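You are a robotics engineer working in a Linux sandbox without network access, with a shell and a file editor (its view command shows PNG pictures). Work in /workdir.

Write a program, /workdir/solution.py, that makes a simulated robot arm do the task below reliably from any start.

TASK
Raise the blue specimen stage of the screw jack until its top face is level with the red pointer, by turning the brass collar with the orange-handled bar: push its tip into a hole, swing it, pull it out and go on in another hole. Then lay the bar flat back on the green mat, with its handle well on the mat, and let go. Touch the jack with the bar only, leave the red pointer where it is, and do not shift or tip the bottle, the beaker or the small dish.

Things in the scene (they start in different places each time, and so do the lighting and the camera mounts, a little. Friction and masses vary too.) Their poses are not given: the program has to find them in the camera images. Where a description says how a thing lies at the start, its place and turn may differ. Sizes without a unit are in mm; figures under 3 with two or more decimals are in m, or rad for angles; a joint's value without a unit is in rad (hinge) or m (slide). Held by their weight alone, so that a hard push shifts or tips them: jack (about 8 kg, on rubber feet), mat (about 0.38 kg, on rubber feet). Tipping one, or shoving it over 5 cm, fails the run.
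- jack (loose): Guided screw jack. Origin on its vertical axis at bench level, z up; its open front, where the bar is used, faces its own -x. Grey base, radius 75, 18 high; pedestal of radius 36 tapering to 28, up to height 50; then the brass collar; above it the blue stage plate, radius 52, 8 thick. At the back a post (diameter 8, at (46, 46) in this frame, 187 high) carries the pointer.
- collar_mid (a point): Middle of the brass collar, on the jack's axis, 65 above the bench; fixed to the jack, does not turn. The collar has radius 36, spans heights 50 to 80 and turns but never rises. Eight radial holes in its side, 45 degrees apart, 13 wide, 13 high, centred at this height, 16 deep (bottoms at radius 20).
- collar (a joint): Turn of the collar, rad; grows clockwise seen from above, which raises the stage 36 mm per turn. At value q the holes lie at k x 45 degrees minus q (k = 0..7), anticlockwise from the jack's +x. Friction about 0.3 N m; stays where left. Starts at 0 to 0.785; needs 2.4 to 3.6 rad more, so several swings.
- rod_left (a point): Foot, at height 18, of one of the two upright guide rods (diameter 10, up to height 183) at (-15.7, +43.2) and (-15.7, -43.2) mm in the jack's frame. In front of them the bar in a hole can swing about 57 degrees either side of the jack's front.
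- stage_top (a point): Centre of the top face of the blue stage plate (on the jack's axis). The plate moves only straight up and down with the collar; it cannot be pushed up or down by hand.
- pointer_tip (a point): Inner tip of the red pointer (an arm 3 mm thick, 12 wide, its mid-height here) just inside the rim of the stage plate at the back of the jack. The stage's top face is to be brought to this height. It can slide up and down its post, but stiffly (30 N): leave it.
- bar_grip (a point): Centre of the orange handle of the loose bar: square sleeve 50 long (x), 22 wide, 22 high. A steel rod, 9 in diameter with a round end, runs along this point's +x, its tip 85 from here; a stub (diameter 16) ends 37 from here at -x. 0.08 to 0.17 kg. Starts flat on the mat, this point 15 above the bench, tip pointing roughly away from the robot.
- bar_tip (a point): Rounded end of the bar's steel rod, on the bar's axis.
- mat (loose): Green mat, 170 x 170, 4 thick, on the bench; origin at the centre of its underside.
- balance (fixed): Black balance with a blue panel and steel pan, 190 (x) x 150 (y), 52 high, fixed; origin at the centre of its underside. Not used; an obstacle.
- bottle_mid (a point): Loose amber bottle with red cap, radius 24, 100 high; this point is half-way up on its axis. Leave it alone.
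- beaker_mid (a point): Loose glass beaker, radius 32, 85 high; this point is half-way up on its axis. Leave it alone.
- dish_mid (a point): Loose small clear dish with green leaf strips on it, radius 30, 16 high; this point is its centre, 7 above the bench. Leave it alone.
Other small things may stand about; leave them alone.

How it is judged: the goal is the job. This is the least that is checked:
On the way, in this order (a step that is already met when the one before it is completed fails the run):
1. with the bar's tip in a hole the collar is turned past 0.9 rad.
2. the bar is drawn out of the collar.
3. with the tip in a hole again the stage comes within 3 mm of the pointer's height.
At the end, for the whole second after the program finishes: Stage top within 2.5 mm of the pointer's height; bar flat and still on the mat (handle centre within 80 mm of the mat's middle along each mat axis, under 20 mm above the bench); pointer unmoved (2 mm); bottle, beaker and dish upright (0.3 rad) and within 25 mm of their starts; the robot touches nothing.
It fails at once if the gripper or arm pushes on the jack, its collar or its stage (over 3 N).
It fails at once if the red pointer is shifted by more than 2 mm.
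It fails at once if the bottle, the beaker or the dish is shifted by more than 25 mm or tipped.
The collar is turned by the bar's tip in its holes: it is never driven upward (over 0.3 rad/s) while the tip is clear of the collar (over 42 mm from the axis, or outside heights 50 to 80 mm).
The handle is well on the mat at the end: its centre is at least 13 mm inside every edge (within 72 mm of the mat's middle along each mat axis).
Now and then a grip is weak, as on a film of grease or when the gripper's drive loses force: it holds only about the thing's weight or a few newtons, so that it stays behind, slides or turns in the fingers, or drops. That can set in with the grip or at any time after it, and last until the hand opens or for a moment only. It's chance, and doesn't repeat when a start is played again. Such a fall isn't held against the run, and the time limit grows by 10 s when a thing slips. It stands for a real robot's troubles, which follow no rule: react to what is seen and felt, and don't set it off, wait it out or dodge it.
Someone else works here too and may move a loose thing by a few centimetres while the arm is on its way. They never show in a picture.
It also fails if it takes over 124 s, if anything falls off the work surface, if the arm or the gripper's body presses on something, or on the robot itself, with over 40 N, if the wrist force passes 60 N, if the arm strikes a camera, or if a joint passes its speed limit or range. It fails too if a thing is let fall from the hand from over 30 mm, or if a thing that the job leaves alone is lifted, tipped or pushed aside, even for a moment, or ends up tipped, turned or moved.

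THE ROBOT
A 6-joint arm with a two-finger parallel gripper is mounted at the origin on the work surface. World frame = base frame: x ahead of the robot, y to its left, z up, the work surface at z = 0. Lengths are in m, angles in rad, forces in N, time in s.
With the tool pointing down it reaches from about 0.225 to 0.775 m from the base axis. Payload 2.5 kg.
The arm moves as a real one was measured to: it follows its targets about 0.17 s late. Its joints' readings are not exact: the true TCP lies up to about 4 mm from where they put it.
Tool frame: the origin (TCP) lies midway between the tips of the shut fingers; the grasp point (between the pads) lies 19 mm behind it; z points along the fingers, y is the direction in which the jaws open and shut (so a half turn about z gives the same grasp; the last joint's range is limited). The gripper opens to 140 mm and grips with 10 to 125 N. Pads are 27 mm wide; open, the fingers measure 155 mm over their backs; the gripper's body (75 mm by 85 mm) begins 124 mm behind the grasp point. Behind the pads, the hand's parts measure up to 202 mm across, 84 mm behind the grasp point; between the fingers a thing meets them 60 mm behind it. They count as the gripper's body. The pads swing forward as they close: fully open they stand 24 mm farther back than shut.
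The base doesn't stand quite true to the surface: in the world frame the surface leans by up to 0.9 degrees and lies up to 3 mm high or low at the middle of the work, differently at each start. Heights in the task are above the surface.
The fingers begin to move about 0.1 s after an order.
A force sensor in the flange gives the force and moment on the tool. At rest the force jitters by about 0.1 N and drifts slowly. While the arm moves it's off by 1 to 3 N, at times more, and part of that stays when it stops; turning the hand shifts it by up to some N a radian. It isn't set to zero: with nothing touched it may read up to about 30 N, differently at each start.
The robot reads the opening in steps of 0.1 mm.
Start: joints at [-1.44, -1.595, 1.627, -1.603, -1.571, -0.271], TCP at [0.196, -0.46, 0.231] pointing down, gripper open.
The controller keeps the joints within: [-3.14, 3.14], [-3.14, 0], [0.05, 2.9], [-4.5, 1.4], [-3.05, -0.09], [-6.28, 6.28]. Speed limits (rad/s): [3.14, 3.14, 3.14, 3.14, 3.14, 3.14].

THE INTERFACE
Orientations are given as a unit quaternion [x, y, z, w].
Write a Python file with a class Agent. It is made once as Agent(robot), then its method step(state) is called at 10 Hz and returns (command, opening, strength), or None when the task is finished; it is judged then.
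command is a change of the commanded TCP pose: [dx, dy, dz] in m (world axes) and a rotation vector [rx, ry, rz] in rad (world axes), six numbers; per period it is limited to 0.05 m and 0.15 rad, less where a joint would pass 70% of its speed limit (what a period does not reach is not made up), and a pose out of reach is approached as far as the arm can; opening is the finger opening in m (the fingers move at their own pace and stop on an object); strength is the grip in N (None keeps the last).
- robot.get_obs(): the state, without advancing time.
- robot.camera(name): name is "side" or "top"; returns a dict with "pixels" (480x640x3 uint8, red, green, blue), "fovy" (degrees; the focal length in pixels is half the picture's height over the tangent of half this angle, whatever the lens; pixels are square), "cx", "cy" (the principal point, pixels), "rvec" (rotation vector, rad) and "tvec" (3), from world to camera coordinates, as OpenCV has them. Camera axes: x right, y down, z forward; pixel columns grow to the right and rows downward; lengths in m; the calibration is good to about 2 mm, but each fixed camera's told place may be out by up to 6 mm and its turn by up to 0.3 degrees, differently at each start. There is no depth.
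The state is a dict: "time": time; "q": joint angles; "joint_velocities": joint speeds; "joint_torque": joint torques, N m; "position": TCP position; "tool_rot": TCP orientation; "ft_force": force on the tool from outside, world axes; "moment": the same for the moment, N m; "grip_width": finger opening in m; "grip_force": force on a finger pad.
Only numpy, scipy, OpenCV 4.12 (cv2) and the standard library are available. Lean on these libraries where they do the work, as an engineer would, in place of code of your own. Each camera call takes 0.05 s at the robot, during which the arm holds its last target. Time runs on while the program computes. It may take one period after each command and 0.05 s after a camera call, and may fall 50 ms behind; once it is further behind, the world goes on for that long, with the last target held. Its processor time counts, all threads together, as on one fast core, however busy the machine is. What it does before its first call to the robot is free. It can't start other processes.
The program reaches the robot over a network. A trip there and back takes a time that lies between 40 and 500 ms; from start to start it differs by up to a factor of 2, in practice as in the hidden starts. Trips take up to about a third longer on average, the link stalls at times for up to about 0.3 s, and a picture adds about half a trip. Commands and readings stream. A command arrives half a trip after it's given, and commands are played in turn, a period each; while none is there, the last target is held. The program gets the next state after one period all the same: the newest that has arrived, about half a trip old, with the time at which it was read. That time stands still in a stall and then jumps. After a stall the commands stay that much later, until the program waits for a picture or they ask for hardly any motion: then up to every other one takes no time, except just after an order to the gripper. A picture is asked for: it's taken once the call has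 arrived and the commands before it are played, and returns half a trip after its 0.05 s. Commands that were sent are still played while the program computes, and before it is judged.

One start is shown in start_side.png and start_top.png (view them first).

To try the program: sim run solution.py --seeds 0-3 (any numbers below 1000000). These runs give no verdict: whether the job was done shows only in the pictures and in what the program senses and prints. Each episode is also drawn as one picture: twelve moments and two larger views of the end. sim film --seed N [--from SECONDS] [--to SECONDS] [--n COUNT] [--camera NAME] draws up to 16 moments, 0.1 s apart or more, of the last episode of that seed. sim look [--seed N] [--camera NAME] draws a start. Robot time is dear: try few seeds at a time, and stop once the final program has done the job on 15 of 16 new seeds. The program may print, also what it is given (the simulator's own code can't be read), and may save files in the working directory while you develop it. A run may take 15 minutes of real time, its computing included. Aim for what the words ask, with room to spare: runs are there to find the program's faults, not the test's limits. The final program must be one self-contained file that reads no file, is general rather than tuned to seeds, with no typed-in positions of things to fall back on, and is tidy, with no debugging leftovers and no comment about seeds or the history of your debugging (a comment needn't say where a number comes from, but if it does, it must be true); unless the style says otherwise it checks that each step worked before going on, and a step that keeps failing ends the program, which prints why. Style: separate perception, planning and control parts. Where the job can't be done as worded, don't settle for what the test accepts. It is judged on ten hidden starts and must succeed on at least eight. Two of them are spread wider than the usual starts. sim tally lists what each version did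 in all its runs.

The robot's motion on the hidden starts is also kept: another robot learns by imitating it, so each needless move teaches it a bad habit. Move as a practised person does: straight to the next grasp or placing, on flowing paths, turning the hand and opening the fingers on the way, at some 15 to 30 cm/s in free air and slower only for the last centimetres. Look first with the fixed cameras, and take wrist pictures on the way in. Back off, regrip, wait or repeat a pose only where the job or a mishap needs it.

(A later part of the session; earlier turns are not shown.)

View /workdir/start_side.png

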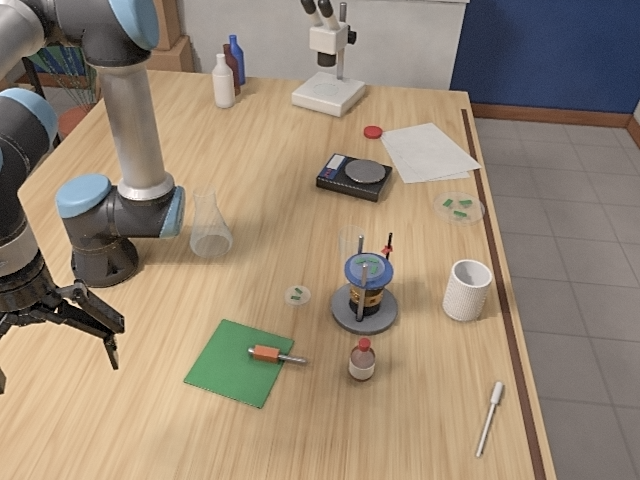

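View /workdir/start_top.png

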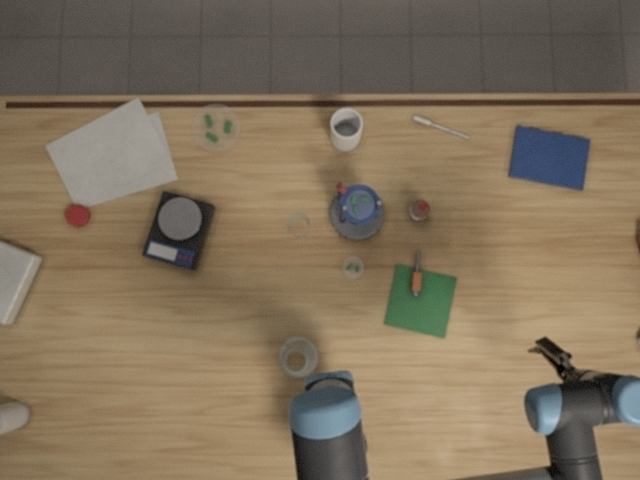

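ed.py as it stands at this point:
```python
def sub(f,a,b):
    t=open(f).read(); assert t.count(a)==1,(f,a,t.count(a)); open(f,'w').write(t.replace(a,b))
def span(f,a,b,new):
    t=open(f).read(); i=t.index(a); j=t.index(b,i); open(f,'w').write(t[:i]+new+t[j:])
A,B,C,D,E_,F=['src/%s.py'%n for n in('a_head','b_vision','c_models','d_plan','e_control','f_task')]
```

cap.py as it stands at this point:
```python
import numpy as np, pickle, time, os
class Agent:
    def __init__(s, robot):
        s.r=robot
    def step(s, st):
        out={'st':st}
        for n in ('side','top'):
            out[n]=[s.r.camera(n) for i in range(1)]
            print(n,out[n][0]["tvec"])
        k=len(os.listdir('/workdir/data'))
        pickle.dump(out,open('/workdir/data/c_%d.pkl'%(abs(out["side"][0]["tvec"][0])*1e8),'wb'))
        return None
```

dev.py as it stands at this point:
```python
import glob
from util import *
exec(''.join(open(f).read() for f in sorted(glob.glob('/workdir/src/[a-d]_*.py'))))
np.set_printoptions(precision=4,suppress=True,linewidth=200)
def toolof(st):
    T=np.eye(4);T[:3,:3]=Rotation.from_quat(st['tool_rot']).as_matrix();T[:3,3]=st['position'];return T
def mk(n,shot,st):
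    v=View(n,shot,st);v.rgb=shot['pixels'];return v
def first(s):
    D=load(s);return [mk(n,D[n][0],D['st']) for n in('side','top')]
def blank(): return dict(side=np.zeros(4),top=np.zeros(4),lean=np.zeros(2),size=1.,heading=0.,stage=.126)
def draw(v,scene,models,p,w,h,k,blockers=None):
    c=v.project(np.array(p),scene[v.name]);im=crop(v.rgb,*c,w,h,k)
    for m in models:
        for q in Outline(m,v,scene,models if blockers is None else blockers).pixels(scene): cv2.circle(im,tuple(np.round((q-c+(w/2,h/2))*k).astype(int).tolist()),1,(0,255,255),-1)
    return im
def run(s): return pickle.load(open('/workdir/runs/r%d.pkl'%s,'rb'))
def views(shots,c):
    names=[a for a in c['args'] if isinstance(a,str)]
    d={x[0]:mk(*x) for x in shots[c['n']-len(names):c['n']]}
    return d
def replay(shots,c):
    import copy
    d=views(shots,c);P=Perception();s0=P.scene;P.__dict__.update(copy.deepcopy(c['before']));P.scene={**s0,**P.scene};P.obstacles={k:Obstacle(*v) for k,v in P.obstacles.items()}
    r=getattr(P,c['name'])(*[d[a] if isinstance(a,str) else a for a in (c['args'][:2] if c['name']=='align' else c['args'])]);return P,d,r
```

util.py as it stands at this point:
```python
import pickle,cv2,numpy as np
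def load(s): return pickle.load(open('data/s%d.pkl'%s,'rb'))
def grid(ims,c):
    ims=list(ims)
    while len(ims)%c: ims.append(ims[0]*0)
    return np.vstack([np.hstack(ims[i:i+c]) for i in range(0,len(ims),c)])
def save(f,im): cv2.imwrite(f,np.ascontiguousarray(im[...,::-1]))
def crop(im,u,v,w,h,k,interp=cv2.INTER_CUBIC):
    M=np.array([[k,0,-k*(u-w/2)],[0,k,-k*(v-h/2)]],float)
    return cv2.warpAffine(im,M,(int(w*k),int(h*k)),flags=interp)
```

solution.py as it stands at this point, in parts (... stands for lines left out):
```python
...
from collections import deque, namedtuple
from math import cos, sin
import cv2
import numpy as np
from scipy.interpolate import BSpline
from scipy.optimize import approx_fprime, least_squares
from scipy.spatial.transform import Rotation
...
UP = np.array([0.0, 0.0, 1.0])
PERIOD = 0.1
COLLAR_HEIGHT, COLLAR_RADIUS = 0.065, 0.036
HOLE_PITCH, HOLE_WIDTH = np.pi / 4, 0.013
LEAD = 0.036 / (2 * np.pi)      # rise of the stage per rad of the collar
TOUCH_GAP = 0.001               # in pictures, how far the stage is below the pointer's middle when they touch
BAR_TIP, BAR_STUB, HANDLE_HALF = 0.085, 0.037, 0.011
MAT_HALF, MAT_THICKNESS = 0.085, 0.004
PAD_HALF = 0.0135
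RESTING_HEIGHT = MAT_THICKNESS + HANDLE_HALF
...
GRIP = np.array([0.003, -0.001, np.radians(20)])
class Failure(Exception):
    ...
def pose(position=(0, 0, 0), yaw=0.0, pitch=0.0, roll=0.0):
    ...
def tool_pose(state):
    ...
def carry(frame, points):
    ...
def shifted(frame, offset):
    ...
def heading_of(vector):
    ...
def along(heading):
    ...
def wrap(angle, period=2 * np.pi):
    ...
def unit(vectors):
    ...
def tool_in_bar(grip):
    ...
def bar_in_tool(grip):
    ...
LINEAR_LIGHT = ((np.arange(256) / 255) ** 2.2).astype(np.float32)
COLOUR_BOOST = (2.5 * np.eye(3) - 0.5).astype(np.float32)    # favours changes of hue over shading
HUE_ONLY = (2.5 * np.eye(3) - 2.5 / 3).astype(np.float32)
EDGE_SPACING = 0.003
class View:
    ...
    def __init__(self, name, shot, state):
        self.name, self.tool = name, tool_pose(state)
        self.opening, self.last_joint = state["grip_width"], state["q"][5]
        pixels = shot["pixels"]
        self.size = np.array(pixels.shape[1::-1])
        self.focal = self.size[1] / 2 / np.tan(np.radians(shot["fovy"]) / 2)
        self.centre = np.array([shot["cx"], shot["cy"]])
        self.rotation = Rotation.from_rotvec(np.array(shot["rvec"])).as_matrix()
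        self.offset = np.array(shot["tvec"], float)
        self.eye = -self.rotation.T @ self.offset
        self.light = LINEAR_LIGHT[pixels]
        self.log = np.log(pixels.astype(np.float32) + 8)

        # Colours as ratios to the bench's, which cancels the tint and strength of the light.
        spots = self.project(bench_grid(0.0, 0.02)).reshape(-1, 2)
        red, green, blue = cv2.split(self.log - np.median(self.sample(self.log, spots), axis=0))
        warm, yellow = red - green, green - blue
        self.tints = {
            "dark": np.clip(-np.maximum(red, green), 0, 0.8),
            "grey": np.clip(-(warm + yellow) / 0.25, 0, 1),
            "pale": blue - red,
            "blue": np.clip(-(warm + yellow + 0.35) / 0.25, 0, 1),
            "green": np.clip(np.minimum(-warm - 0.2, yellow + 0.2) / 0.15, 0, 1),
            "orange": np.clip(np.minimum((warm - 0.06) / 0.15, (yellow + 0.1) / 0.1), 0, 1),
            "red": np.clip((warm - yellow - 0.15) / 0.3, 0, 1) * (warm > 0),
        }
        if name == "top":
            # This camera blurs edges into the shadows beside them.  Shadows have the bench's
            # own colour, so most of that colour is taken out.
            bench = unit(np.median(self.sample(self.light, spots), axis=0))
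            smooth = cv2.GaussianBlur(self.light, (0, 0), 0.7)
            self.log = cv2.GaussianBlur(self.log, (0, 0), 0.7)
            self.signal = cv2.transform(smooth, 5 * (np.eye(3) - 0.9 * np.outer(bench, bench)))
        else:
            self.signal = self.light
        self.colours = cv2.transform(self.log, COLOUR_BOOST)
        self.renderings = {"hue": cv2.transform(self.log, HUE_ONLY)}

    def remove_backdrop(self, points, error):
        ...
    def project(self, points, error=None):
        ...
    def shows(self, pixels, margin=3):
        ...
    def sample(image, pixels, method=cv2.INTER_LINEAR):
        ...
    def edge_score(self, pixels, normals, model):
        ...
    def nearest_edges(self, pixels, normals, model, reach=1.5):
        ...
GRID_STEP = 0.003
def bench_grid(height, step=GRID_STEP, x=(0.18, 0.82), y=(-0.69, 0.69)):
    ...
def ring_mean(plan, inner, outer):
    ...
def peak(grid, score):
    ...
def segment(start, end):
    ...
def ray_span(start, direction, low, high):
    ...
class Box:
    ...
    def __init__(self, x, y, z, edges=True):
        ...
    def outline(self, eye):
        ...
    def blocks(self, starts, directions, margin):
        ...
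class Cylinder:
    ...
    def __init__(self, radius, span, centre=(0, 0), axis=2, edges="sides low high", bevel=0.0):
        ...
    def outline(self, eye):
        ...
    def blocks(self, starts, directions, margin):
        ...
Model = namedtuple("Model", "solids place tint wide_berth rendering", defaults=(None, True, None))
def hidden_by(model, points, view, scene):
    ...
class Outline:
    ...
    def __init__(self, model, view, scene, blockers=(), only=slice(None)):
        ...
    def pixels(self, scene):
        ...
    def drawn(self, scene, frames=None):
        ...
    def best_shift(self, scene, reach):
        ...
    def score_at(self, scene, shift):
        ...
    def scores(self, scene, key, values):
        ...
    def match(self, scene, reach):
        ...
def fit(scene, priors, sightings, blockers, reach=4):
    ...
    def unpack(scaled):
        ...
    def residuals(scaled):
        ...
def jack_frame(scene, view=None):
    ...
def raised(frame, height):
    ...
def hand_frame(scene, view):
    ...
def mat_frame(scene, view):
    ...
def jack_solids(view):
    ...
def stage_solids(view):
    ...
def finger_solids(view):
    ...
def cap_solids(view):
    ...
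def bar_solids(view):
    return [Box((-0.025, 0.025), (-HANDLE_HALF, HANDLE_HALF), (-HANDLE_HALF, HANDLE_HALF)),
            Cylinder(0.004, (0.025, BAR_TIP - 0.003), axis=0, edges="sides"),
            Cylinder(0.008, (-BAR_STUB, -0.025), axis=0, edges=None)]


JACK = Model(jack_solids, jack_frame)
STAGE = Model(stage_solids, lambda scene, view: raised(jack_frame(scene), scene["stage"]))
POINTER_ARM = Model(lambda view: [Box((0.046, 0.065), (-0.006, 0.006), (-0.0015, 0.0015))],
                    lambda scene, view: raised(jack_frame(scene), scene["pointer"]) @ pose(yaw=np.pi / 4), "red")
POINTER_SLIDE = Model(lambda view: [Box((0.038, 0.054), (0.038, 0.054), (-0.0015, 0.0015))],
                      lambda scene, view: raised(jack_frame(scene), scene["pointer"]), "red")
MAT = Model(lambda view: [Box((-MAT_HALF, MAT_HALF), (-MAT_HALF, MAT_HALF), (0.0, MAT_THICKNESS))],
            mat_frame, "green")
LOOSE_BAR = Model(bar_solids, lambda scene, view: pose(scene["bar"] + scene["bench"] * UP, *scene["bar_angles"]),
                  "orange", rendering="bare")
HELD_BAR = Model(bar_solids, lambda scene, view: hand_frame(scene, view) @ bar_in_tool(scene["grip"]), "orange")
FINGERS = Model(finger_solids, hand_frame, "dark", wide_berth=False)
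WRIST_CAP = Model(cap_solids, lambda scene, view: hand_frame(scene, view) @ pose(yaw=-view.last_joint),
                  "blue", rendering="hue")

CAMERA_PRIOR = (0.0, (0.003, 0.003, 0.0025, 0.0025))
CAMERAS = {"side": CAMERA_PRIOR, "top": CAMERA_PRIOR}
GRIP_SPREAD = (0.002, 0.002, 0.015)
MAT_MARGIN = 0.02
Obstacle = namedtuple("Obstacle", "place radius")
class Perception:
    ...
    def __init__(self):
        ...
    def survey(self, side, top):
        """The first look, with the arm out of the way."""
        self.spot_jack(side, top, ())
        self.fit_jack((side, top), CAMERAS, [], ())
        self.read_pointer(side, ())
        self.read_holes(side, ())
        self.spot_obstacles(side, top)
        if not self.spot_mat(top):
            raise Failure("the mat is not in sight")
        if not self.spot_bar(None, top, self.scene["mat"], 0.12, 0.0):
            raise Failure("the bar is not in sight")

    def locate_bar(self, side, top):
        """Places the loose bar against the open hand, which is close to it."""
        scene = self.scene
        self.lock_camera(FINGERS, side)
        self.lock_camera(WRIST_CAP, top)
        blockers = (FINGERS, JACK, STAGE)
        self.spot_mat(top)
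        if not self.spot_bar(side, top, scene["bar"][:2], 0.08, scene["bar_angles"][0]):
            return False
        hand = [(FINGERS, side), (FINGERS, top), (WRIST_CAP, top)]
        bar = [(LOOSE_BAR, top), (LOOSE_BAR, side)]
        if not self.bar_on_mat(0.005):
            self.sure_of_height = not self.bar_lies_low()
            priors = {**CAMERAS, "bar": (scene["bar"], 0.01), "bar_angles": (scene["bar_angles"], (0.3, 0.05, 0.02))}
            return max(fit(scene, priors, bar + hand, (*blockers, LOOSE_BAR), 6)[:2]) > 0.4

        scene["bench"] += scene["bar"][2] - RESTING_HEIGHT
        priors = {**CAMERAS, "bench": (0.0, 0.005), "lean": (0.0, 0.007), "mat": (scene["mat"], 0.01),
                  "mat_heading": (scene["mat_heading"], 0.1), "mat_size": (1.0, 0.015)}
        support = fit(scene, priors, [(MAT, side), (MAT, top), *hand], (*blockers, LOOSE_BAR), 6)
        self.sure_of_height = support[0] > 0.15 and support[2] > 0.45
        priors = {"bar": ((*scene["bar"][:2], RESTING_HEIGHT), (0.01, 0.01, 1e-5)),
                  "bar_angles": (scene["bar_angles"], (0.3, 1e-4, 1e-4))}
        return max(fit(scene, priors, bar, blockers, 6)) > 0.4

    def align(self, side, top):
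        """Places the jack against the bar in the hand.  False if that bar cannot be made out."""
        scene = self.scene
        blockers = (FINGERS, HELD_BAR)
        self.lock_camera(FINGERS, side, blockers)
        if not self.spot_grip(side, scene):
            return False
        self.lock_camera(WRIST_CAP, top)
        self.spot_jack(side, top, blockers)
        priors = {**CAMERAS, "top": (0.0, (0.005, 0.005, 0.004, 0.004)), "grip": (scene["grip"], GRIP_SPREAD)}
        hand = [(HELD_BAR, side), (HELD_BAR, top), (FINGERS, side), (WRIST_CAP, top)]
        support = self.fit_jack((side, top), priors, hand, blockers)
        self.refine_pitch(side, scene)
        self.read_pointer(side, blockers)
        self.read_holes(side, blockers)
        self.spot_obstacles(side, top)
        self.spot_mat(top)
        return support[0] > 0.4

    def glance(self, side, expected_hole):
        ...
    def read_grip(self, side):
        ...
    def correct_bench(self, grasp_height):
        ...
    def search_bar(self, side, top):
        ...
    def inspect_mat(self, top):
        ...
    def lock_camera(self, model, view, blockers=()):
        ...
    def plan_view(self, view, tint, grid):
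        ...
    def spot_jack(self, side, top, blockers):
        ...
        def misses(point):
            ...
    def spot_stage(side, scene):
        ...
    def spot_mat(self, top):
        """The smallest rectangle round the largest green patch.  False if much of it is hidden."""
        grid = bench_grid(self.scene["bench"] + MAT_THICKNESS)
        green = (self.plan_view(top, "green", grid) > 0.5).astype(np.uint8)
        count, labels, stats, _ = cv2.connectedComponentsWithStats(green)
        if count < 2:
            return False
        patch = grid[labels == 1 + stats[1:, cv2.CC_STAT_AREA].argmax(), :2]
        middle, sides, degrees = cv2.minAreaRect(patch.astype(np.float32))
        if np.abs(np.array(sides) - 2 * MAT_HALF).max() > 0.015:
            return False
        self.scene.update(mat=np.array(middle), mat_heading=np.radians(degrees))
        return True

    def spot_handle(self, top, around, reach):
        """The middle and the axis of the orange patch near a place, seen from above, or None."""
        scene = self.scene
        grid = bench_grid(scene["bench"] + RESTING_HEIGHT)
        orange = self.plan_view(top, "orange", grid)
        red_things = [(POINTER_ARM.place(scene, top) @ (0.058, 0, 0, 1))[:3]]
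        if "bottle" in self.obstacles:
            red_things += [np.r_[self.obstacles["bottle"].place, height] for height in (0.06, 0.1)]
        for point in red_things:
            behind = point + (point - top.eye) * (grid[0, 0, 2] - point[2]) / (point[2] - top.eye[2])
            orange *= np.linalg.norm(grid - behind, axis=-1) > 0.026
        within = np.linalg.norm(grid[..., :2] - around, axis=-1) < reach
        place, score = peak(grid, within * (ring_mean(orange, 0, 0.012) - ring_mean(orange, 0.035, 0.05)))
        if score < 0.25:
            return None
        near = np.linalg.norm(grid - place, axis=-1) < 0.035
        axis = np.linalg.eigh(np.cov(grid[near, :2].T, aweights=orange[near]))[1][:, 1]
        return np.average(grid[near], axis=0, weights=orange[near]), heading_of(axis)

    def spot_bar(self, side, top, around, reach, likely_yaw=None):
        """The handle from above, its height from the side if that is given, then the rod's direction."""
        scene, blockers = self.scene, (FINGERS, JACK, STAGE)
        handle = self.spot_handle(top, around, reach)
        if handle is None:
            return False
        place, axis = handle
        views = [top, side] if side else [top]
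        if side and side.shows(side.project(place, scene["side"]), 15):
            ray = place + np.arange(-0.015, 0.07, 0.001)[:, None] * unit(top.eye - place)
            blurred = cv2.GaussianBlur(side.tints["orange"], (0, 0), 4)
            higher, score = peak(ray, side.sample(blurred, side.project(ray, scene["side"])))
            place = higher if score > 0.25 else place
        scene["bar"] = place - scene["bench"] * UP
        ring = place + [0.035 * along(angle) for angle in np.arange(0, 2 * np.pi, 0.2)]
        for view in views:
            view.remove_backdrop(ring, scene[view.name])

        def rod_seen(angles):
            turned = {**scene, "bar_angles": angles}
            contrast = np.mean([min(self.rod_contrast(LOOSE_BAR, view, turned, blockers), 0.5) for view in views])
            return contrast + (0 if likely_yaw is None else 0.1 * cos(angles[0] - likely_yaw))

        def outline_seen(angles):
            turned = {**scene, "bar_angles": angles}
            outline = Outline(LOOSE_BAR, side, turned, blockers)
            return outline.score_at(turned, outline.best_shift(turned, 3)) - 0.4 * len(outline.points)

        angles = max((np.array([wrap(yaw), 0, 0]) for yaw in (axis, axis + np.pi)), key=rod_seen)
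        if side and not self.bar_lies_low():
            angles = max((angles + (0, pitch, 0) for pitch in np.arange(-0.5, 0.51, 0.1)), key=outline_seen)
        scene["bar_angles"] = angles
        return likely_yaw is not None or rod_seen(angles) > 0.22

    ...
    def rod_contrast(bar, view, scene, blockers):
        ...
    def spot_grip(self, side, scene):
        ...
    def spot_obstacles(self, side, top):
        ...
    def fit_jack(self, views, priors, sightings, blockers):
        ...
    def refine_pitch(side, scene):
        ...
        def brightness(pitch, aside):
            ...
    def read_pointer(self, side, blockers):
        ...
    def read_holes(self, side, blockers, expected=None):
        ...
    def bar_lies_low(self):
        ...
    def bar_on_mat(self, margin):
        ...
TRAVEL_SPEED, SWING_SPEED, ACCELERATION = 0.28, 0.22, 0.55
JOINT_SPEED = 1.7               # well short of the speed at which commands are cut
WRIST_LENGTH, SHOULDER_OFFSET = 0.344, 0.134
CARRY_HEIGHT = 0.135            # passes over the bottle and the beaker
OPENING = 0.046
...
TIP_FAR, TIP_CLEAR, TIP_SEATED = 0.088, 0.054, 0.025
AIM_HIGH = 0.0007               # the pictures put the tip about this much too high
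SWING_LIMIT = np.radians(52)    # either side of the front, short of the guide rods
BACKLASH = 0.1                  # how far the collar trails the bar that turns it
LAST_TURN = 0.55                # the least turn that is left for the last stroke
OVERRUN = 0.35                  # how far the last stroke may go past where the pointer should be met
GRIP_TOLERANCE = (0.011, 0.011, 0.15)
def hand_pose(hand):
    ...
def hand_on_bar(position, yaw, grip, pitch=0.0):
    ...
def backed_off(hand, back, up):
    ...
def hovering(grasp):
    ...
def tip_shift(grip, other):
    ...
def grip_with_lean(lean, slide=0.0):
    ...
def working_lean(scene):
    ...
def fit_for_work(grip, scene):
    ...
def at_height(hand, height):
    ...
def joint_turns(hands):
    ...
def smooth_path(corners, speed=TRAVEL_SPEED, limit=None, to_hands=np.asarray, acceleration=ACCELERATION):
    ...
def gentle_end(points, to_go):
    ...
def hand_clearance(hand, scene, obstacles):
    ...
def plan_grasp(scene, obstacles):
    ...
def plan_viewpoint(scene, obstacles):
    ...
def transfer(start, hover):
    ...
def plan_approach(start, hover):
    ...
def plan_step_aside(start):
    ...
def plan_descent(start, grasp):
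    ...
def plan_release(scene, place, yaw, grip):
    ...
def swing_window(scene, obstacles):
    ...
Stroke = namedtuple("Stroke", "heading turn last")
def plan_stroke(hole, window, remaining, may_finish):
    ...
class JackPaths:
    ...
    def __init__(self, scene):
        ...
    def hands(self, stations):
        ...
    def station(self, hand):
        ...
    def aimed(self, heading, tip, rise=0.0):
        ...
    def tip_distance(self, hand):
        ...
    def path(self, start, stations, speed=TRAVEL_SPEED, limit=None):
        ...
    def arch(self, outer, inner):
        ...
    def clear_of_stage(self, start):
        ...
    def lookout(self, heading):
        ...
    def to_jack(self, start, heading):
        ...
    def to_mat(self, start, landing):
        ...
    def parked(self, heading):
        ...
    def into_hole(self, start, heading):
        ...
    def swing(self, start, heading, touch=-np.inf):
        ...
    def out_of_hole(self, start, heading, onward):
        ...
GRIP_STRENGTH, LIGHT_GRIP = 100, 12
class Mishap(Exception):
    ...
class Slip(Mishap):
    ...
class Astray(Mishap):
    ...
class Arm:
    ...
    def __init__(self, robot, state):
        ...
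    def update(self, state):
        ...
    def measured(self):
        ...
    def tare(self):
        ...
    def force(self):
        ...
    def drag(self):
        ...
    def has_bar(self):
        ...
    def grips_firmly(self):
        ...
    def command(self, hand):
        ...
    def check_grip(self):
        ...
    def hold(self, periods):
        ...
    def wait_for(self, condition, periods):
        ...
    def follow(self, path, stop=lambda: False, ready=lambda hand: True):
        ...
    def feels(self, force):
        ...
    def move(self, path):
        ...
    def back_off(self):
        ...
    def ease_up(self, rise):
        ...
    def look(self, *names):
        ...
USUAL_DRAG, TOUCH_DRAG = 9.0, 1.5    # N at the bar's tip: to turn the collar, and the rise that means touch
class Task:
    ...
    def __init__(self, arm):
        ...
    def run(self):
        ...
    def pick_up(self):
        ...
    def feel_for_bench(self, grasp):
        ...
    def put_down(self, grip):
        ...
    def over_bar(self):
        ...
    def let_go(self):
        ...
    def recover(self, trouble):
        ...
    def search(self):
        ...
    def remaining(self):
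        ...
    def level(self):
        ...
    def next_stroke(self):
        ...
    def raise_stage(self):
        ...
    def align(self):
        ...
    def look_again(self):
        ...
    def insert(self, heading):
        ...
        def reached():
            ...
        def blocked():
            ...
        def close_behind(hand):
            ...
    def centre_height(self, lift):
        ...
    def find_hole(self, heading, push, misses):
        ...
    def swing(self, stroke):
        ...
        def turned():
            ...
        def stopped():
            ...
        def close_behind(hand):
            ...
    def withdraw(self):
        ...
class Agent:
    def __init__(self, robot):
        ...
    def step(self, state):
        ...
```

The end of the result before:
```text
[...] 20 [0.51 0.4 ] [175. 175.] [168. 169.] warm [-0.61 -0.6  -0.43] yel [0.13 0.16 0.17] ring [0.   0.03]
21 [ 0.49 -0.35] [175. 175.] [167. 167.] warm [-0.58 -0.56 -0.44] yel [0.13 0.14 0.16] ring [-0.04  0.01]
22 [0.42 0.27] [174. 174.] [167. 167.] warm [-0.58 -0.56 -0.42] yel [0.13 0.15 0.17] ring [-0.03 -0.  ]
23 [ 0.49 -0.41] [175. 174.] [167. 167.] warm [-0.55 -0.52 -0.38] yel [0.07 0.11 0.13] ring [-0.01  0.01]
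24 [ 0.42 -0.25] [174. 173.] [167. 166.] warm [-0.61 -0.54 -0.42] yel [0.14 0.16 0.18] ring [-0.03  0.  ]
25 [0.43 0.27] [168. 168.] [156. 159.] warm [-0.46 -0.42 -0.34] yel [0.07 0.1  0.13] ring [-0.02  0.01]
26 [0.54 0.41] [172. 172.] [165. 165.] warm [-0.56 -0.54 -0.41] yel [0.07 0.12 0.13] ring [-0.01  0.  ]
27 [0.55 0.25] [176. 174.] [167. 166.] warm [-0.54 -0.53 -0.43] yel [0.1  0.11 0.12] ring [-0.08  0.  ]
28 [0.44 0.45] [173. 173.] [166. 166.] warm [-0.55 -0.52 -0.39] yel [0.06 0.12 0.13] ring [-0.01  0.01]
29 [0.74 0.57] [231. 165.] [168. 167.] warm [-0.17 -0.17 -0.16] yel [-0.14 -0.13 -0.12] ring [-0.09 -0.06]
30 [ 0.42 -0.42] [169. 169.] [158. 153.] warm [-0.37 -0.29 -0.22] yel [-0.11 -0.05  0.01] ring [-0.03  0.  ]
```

```bash
cd /workdir && python3 - <<'P'
from ed import *
sub(B,'''"green": np.clip(np.minimum(-warm - 0.2, yellow + 0.2) / 0.15, 0, 1),''','''"green": np.clip(np.minimum(yellow - warm, -2 * warm) / 0.65, 0, 1),''')
span(C,'''        green = (self.plan_view(top, "green", grid) > 0.5)''','''        middle, sides, degrees''','''        green = self.plan_view(top, "green", grid)
        level = ring_mean(green, 0, 0.06).max()    # glare can make the mat much paler
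        if level < 0.1:
            return False
        _, labels = cv2.connectedComponents((green > 0.5 * level).astype(np.uint8))
        patch = grid[labels == 1 + np.bincount(labels.ravel(), green.ravel() ** 2)[1:].argmax(), :2]
''')
sub(C,"The smallest rectangle round the largest green patch.","The smallest rectangle round the main green patch.")
P
sim run cap.py --seeds 200-223 > cap2.log 2>&1; head -12 cap2.log; python3 - <<'P'
import re,os,glob,pickle
t=open('/workdir/cap2.log').read()
for m in re.finditer(r'seed (\d+): (?:(?!seed \d+:).)*?side \[\s*(-?[\d.e-]+)',t,re.S):
    x=abs(float(m[2]));fs=glob.glob('/workdir/data/c_*.pkl')
    f=min(fs,key=lambda f:abs(int(f.split('_')[-1][:-4])-x*1e8));os.replace(f,'/workdir/data/s%s.pkl'%m[1])
P
ls data
```

```text
seed 200: ran (2.45 s)
  peaks (forces smoothed over 0.04 s; joint_speed as a share of its limit): {'wrist_N': 0.02, 'joint_speed': 0.0}
  printed:
    side [-0.5293702   0.08790693  1.21116893]
    top [0.02363777 0.51037351 1.49637755]
seed 201: ran (2.23 s, 0.07 s of it while the program computed)
  peaks (forces smoothed over 0.04 s; joint_speed as a share of its limit): {'wrist_N': 0.02, 'joint_speed': 0.0}
  printed:
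    side [-0.50338486  0.07694268  1.25458016]
    top [0.02198568 0.52710315 1.48271902]
seed 202: ran (2.15 s, 0.12 s of it while the program computed)
  peaks (forces smoothed over 0.04 s; joint_speed as a share of its limit): {'wrist_N': 0.03, 'joint_speed': 0.0}
s0.pkl
s1.pkl
s10.pkl
s11.pkl
s12.pkl
s13.pkl
s14.pkl
s15.pkl
s2.pkl
s200.pkl
s201.pkl
s202.pkl
s203.pkl
s204.pkl
s205.pkl
s206.pkl
s207.pkl
s208.pkl
s209.pkl
s210.pkl
s211.pkl
s212.pkl
s213.pkl
s214.pkl
s215.pkl
s216.pkl
s217.pkl
s218.pkl
s219.pkl
s220.pkl
s221.pkl
s222.pkl
s223.pkl
s3.pkl
s4.pkl
s5.pkl
s6.pkl
s7.pkl
s8.pkl
s9.pkl
```

```bash
cd /workdir && cat > t41.py <<'P'
from dev import *
import dev
np.set_printoptions(precision=3)
ims=[]
_peak=peak;SC=[]
import inspect
def peak2(g,s):
    r=_peak(g,s);SC.append((inspect.stack()[1].function,r[1]));return r
dev.peak=peak2
for s in [*range(0,31),*range(200,224)]:
    if s<16 or s>=200: v=dict(zip(('side','top'),first(s)))
    else: v={x[0]:mk(*x) for x in run(s)[1][:2]}
    P=Perception();SC.clear()
    try: P.survey(**v)
    except Failure as f: print(s,'FAIL',f);continue
    sc=P.scene;top=v['top'];grid=bench_grid(.004);green=P.plan_view(top,'green',grid);level=ring_mean(green,0,.06).max()
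    _,labels=cv2.connectedComponents((green>.5*level).astype(np.uint8));patch = grid[labels == 1 + np.bincount(labels.ravel(), green.ravel() ** 2)[1:].argmax(), :2]
    g=lambda n:[round(float(x[1]),2) for x in SC if x[0]==n]
    print(s,'lvl %.2f'%level,np.round(np.array(cv2.minAreaRect(patch.astype(np.float32))[1])*1e3),'jack',g('spot_jack'),'ptr',g('read_pointer'),'hnd',g('spot_handle'),'hol',g('read_holes'),'obs',g('spot_obstacles'),sc['collar'][:2],'rem %.2f'%((sc['pointer']-TOUCH_GAP-sc['stage'])/LEAD),'yaw %.2f'%sc['bar_angles'][0],'hd %.2f'%(sc['heading']-heading_of(sc['collar'])))
    if s>=200 or s==30:
        ims.append(np.hstack([draw(v['side'],sc,[JACK,STAGE,POINTER_ARM],sc['collar']+(0,0,.03),110,130,2),draw(top,sc,[MAT,LOOSE_BAR],np.r_[sc['mat'],0],80,65*4/3,3)[:260]]))
from util import grid as G
save('z.png',G(ims,4))
P
python3 t41.py
```

View /workdir/z.png

```text
0 lvl 0.94 [170. 171.] jack [1.81, 1.26] ptr [51.25] hnd [0.63] hol [2.0] obs [2.0, 0.09] [ 0.646 -0.086] rem 2.70 yaw 0.22 hd -0.16
1 lvl 0.82 [170. 171.] jack [1.91, 1.19] ptr [52.42] hnd [0.85] hol [2.26] obs [1.99, 0.08] [0.535 0.097] rem 2.91 yaw 0.56 hd -0.47
2 lvl 0.84 [170. 170.] jack [1.85, 1.28] ptr [28.18] hnd [0.74] hol [1.28] obs [1.36, 0.11] [0.596 0.055] rem 2.73 yaw -0.32 hd -0.34
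3 lvl 0.91 [171. 172.] jack [1.8, 1.22] ptr [42.15] hnd [0.87] hol [1.78] obs [1.99, 0.06] [ 0.657 -0.009] rem 3.05 yaw -0.31 hd 0.07
4 lvl 0.93 [171. 168.] jack [1.81, 1.08] ptr [38.91] hnd [0.74] hol [2.18] obs [1.99, 0.12] [ 0.62  -0.086] rem 2.84 yaw 0.02 hd -0.12
5 lvl 0.91 [170. 170.] jack [1.87, 1.35] ptr [51.04] hnd [0.91] hol [1.49] obs [1.94, 0.04] [ 0.57 -0.  ] rem 3.22 yaw 0.53 hd -0.14
6 lvl 0.88 [170. 169.] jack [1.45, 1.24] ptr [57.69] hnd [0.45] hol [1.99] obs [1.95, 0.08] [ 0.667 -0.039] rem 2.49 yaw -0.10 hd -0.02
7 lvl 0.98 [168. 171.] jack [1.78, 1.08] ptr [40.78] hnd [0.61] hol [2.07] obs [1.99, 0.04] [0.634 0.053] rem 3.26 yaw 0.31 hd -0.25
8 lvl 0.94 [171. 170.] jack [1.7, 1.12] ptr [43.67] hnd [0.78] hol [1.69] obs [1.99, 0.07] [ 0.68  -0.096] rem 2.94 yaw 0.54 hd 0.37
9 lvl 0.84 [172. 172.] jack [1.81, 0.95] ptr [37.64] hnd [0.73] hol [1.28] obs [1.93, 0.07] [ 0.607 -0.107] rem 2.87 yaw -0.18 hd 0.34
10 lvl 0.84 [170. 171.] jack [1.9, 0.98] ptr [39.19] hnd [0.9] hol [2.2] obs [1.8, 0.06] [ 0.572 -0.062] rem 2.91 yaw 0.02 hd -0.11
11 lvl 1.00 [170. 169.] jack [1.79, 1.07] ptr [34.84] hnd [0.8] hol [2.1] obs [1.96, 0.11] [ 0.66  -0.017] rem 3.50 yaw -0.06 hd -0.26
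12 lvl 0.88 [172. 172.] jack [1.86, 1.17] ptr [42.96] hnd [0.71] hol [1.19] obs [1.89, 0.07] [0.486 0.119] rem 3.12 yaw -0.65 hd -0.49
13 lvl 0.65 [171. 168.] jack [1.79, 1.2] ptr [36.64] hnd [0.49] hol [1.75] obs [1.94, 0.09] [0.593 0.025] rem 3.33 yaw 0.62 hd -0.19
14 lvl 0.97 [170. 172.] jack [1.6, 1.24] ptr [50.42] hnd [0.8] hol [1.88] obs [1.99, 0.03] [ 0.682 -0.081] rem 2.70 yaw 1.11 hd 0.34
15 lvl 0.65 [167. 169.] jack [1.53, 1.2] ptr [51.37] hnd [0.72] hol [1.92] obs [1.94, 0.04] [0.624 0.022] rem 2.66 yaw 0.56 hd -0.31
16 lvl 0.70 [172. 172.] jack [1.88, 1.25] ptr [50.21] hnd [0.86] hol [1.72] obs [2.0, 0.09] [0.653 0.015] rem 2.56 yaw -0.24 hd -0.11
17 lvl 0.91 [170. 170.] jack [1.68, 1.24] ptr [49.04] hnd [0.83] hol [1.42] obs [1.97, 0.06] [ 0.654 -0.01 ] rem 3.08 yaw -0.68 hd -0.07
18 lvl 0.84 [173. 172.] jack [1.66, 1.31] ptr [55.68] hnd [0.85] hol [1.98] obs [2.0, 0.11] [ 0.516 -0.081] rem 2.59 yaw 0.04 hd -0.10
19 lvl 0.75 [170. 170.] jack [1.79, 1.11] ptr [45.53] hnd [0.7] hol [1.71] obs [1.92, 0.1] [0.521 0.145] rem 3.19 yaw 0.60 hd -0.54
20 lvl 0.94 [172. 173.] jack [1.89, 1.22] ptr [44.51] hnd [0.78] hol [1.86] obs [1.98, 0.14] [0.518 0.049] rem 2.73 yaw -0.58 hd -0.08
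21 lvl 0.97 [170. 170.] jack [1.83, 1.05] ptr [51.9] hnd [0.79] hol [2.02] obs [1.98, 0.03] [ 0.527 -0.058] rem 2.98 yaw 0.66 hd -0.15
22 lvl 0.90 [170. 171.] jack [1.69, 1.01] ptr [34.07] hnd [0.77] hol [1.78] obs [1.95, 0.03] [ 0.654 -0.002] rem 3.12 yaw -0.35 hd 0.09
23 lvl 0.95 [171. 168.] jack [1.6, 1.18] ptr [53.86] hnd [0.93] hol [2.05] obs [1.72, 0.04] [ 0.672 -0.076] rem 2.87 yaw -0.00 hd -0.12
24 lvl 0.99 [170. 168.] jack [1.87, 1.32] ptr [26.34] hnd [0.83] hol [1.64] obs [1.78, 0.1] [ 0.597 -0.089] rem 2.73 yaw 0.36 hd 0.15
25 lvl 0.83 [165. 165.] jack [1.54, 0.9] ptr [45.28] hnd [0.76] hol [1.49] obs [1.91, 0.04] [0.634 0.034] rem 2.77 yaw -0.96 hd 0.20
26 lvl 0.91 [169. 168.] jack [1.77, 1.22] ptr [47.7] hnd [0.77] hol [1.84] obs [1.99, 0.11] [ 0.559 -0.141] rem 2.56 yaw -0.43 hd 0.37
27 lvl 0.91 [171. 170.] jack [1.74, 1.26] ptr [52.08] hnd [0.85] hol [1.96] obs [2.0, 0.05] [ 0.668 -0.085] rem 2.63 yaw 0.23 hd 0.02
28 lvl 0.95 [169. 169.] jack [1.82, 1.31] ptr [51.67] hnd [0.92] hol [1.66] obs [2.0, 0.07] [0.572 0.067] rem 3.22 yaw 0.54 hd -0.40
29 lvl 0.99 [171. 170.] jack [1.82, 1.07] ptr [36.59] hnd [0.87] hol [1.54] obs [1.99, 0.03] [0.608 0.08 ] rem 2.98 yaw -0.82 hd -0.28
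30 lvl 0.36 [173. 171.] jack [1.8, 1.18] ptr [47.36] hnd [0.75] hol [1.76] obs [1.99, 0.09] [ 0.541 -0.097] rem 2.77 yaw -0.07 hd 0.23
200 lvl 0.91 [172. 173.] jack [1.82, 1.34] ptr [42.22] hnd [0.89] hol [2.09] obs [2.0, 0.06] [0.636 0.021] rem 2.73 yaw 0.21 hd -0.23
201 lvl 0.98 [169. 169.] jack [1.79, 1.1] ptr [41.44] hnd [0.71] hol [1.89] obs [2.0, 0.08] [0.652 0.054] rem 2.80 yaw 0.02 hd -0.03
202 lvl 0.90 [170. 169.] jack [1.86, 1.29] ptr [47.33] hnd [0.95] hol [2.0] obs [1.98, 0.09] [ 0.667 -0.018] rem 2.94 yaw 1.23 hd 0.13
203 lvl 0.92 [172. 173.] jack [1.81, 1.21] ptr [44.6] hnd [0.84] hol [1.63] obs [2.0, 0.12] [0.644 0.009] rem 3.15 yaw 0.36 hd -0.19
204 lvl 0.88 [169. 170.] jack [1.65, 1.24] ptr [53.97] hnd [0.86] hol [1.92] obs [1.99, 0.03] [0.671 0.109] rem 3.22 yaw 0.21 hd -0.33
205 lvl 0.90 [171. 171.] jack [1.8, 1.32] ptr [53.94] hnd [0.91] hol [2.03] obs [1.98, 0.03] [0.656 0.064] rem 2.91 yaw 0.54 hd -0.28
206 lvl 0.84 [169. 170.] jack [1.64, 1.1] ptr [42.56] hnd [0.91] hol [2.03] obs [1.96, 0.11] [ 0.645 -0.097] rem 2.52 yaw -0.01 hd 0.03
207 lvl 0.97 [171. 172.] jack [1.86, 1.13] ptr [49.4] hnd [0.89] hol [1.7] obs [2.0, 0.06] [ 0.54 -0.07] rem 2.42 yaw 0.06 hd 0.18
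208 lvl 0.97 [170. 170.] jack [1.73, 1.13] ptr [46.15] hnd [0.95] hol [1.79] obs [1.99, 0.08] [ 0.686 -0.052] rem 2.73 yaw -1.02 hd 0.10
209 lvl 0.99 [170. 170.] jack [1.56, 0.92] ptr [46.79] hnd [0.73] hol [1.99] obs [1.6, 0.05] [ 0.655 -0.001] rem 3.26 yaw -0.80 hd -0.30
210 lvl 0.79 [169. 170.] jack [1.82, 1.03] ptr [39.9] hnd [0.86] hol [1.85] obs [1.99, 0.05] [ 0.583 -0.066] rem 3.29 yaw 0.16 hd 0.18
211 lvl 0.87 [170. 170.] jack [1.84, 1.1] ptr [41.75] hnd [0.81] hol [2.01] obs [2.0, 0.13] [ 0.592 -0.067] rem 3.29 yaw 0.42 hd 0.19
212 lvl 0.73 [170. 169.] jack [1.72, 1.11] ptr [25.96] hnd [0.41] hol [0.66] obs [1.81, 0.04] [ 0.526 -0.004] rem 2.80 yaw 0.15 hd -0.06
213 lvl 0.90 [168. 169.] jack [1.7, 1.08] ptr [42.12] hnd [0.79] hol [1.98] obs [1.96, 0.05] [0.511 0.087] rem 3.05 yaw 0.43 hd -0.24
214 lvl 0.70 [169. 169.] jack [1.6, 0.98] ptr [40.64] hnd [0.79] hol [1.93] obs [1.94, 0.11] [ 0.559 -0.041] rem 3.05 yaw 0.47 hd 0.32
215 lvl 1.00 [171. 170.] jack [1.74, 0.96] ptr [39.08] hnd [0.9] hol [2.03] obs [1.86, 0.03] [ 0.678 -0.027] rem 2.66 yaw 0.47 hd 0.25
216 lvl 1.00 [169. 169.] jack [1.75, 1.19] ptr [27.48] hnd [0.82] hol [1.97] obs [1.94, 0.06] [ 0.63  -0.081] rem 2.77 yaw -0.07 hd 0.18
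217 lvl 0.92 [171. 171.] jack [1.82, 1.2] ptr [47.61] hnd [0.82] hol [1.95] obs [1.89, 0.09] [0.685 0.039] rem 3.15 yaw -1.27 hd 0.03
218 lvl 0.69 [170. 170.] jack [1.88, 1.26] ptr [32.23] hnd [0.75] hol [1.53] obs [1.96, 0.07] [ 0.616 -0.046] rem 2.94 yaw -0.55 hd 0.15
219 lvl 0.86 [171. 171.] jack [1.56, 1.02] ptr [45.72] hnd [0.87] hol [1.6] obs [1.89, 0.07] [ 0.582 -0.08 ] rem 3.12 yaw -0.65 hd 0.43
220 lvl 0.95 [170. 170.] jack [1.48, 1.18] ptr [50.87] hnd [0.88] hol [2.0] obs [1.9, 0.04] [0.681 0.022] rem 3.08 yaw -0.26 hd 0.22
221 lvl 0.97 [169. 169.] jack [1.77, 0.97] ptr [30.16] hnd [0.93] hol [1.8] obs [1.97, 0.04] [ 0.558 -0.126] rem 3.12 yaw 0.06 hd 0.32
222 lvl 0.94 [168. 168.] jack [1.56, 1.2] ptr [47.85] hnd [0.7] hol [1.67] obs [1.87, 0.06] [0.66  0.119] rem 2.38 yaw -0.06 hd 0.04
223 lvl 0.82 [173. 174.] jack [1.83, 1.1] ptr [34.22] hnd [0.94] hol [2.14] obs [1.65, 0.05] [ 0.632 -0.055] rem 2.59 yaw -0.06 hd -0.03
```

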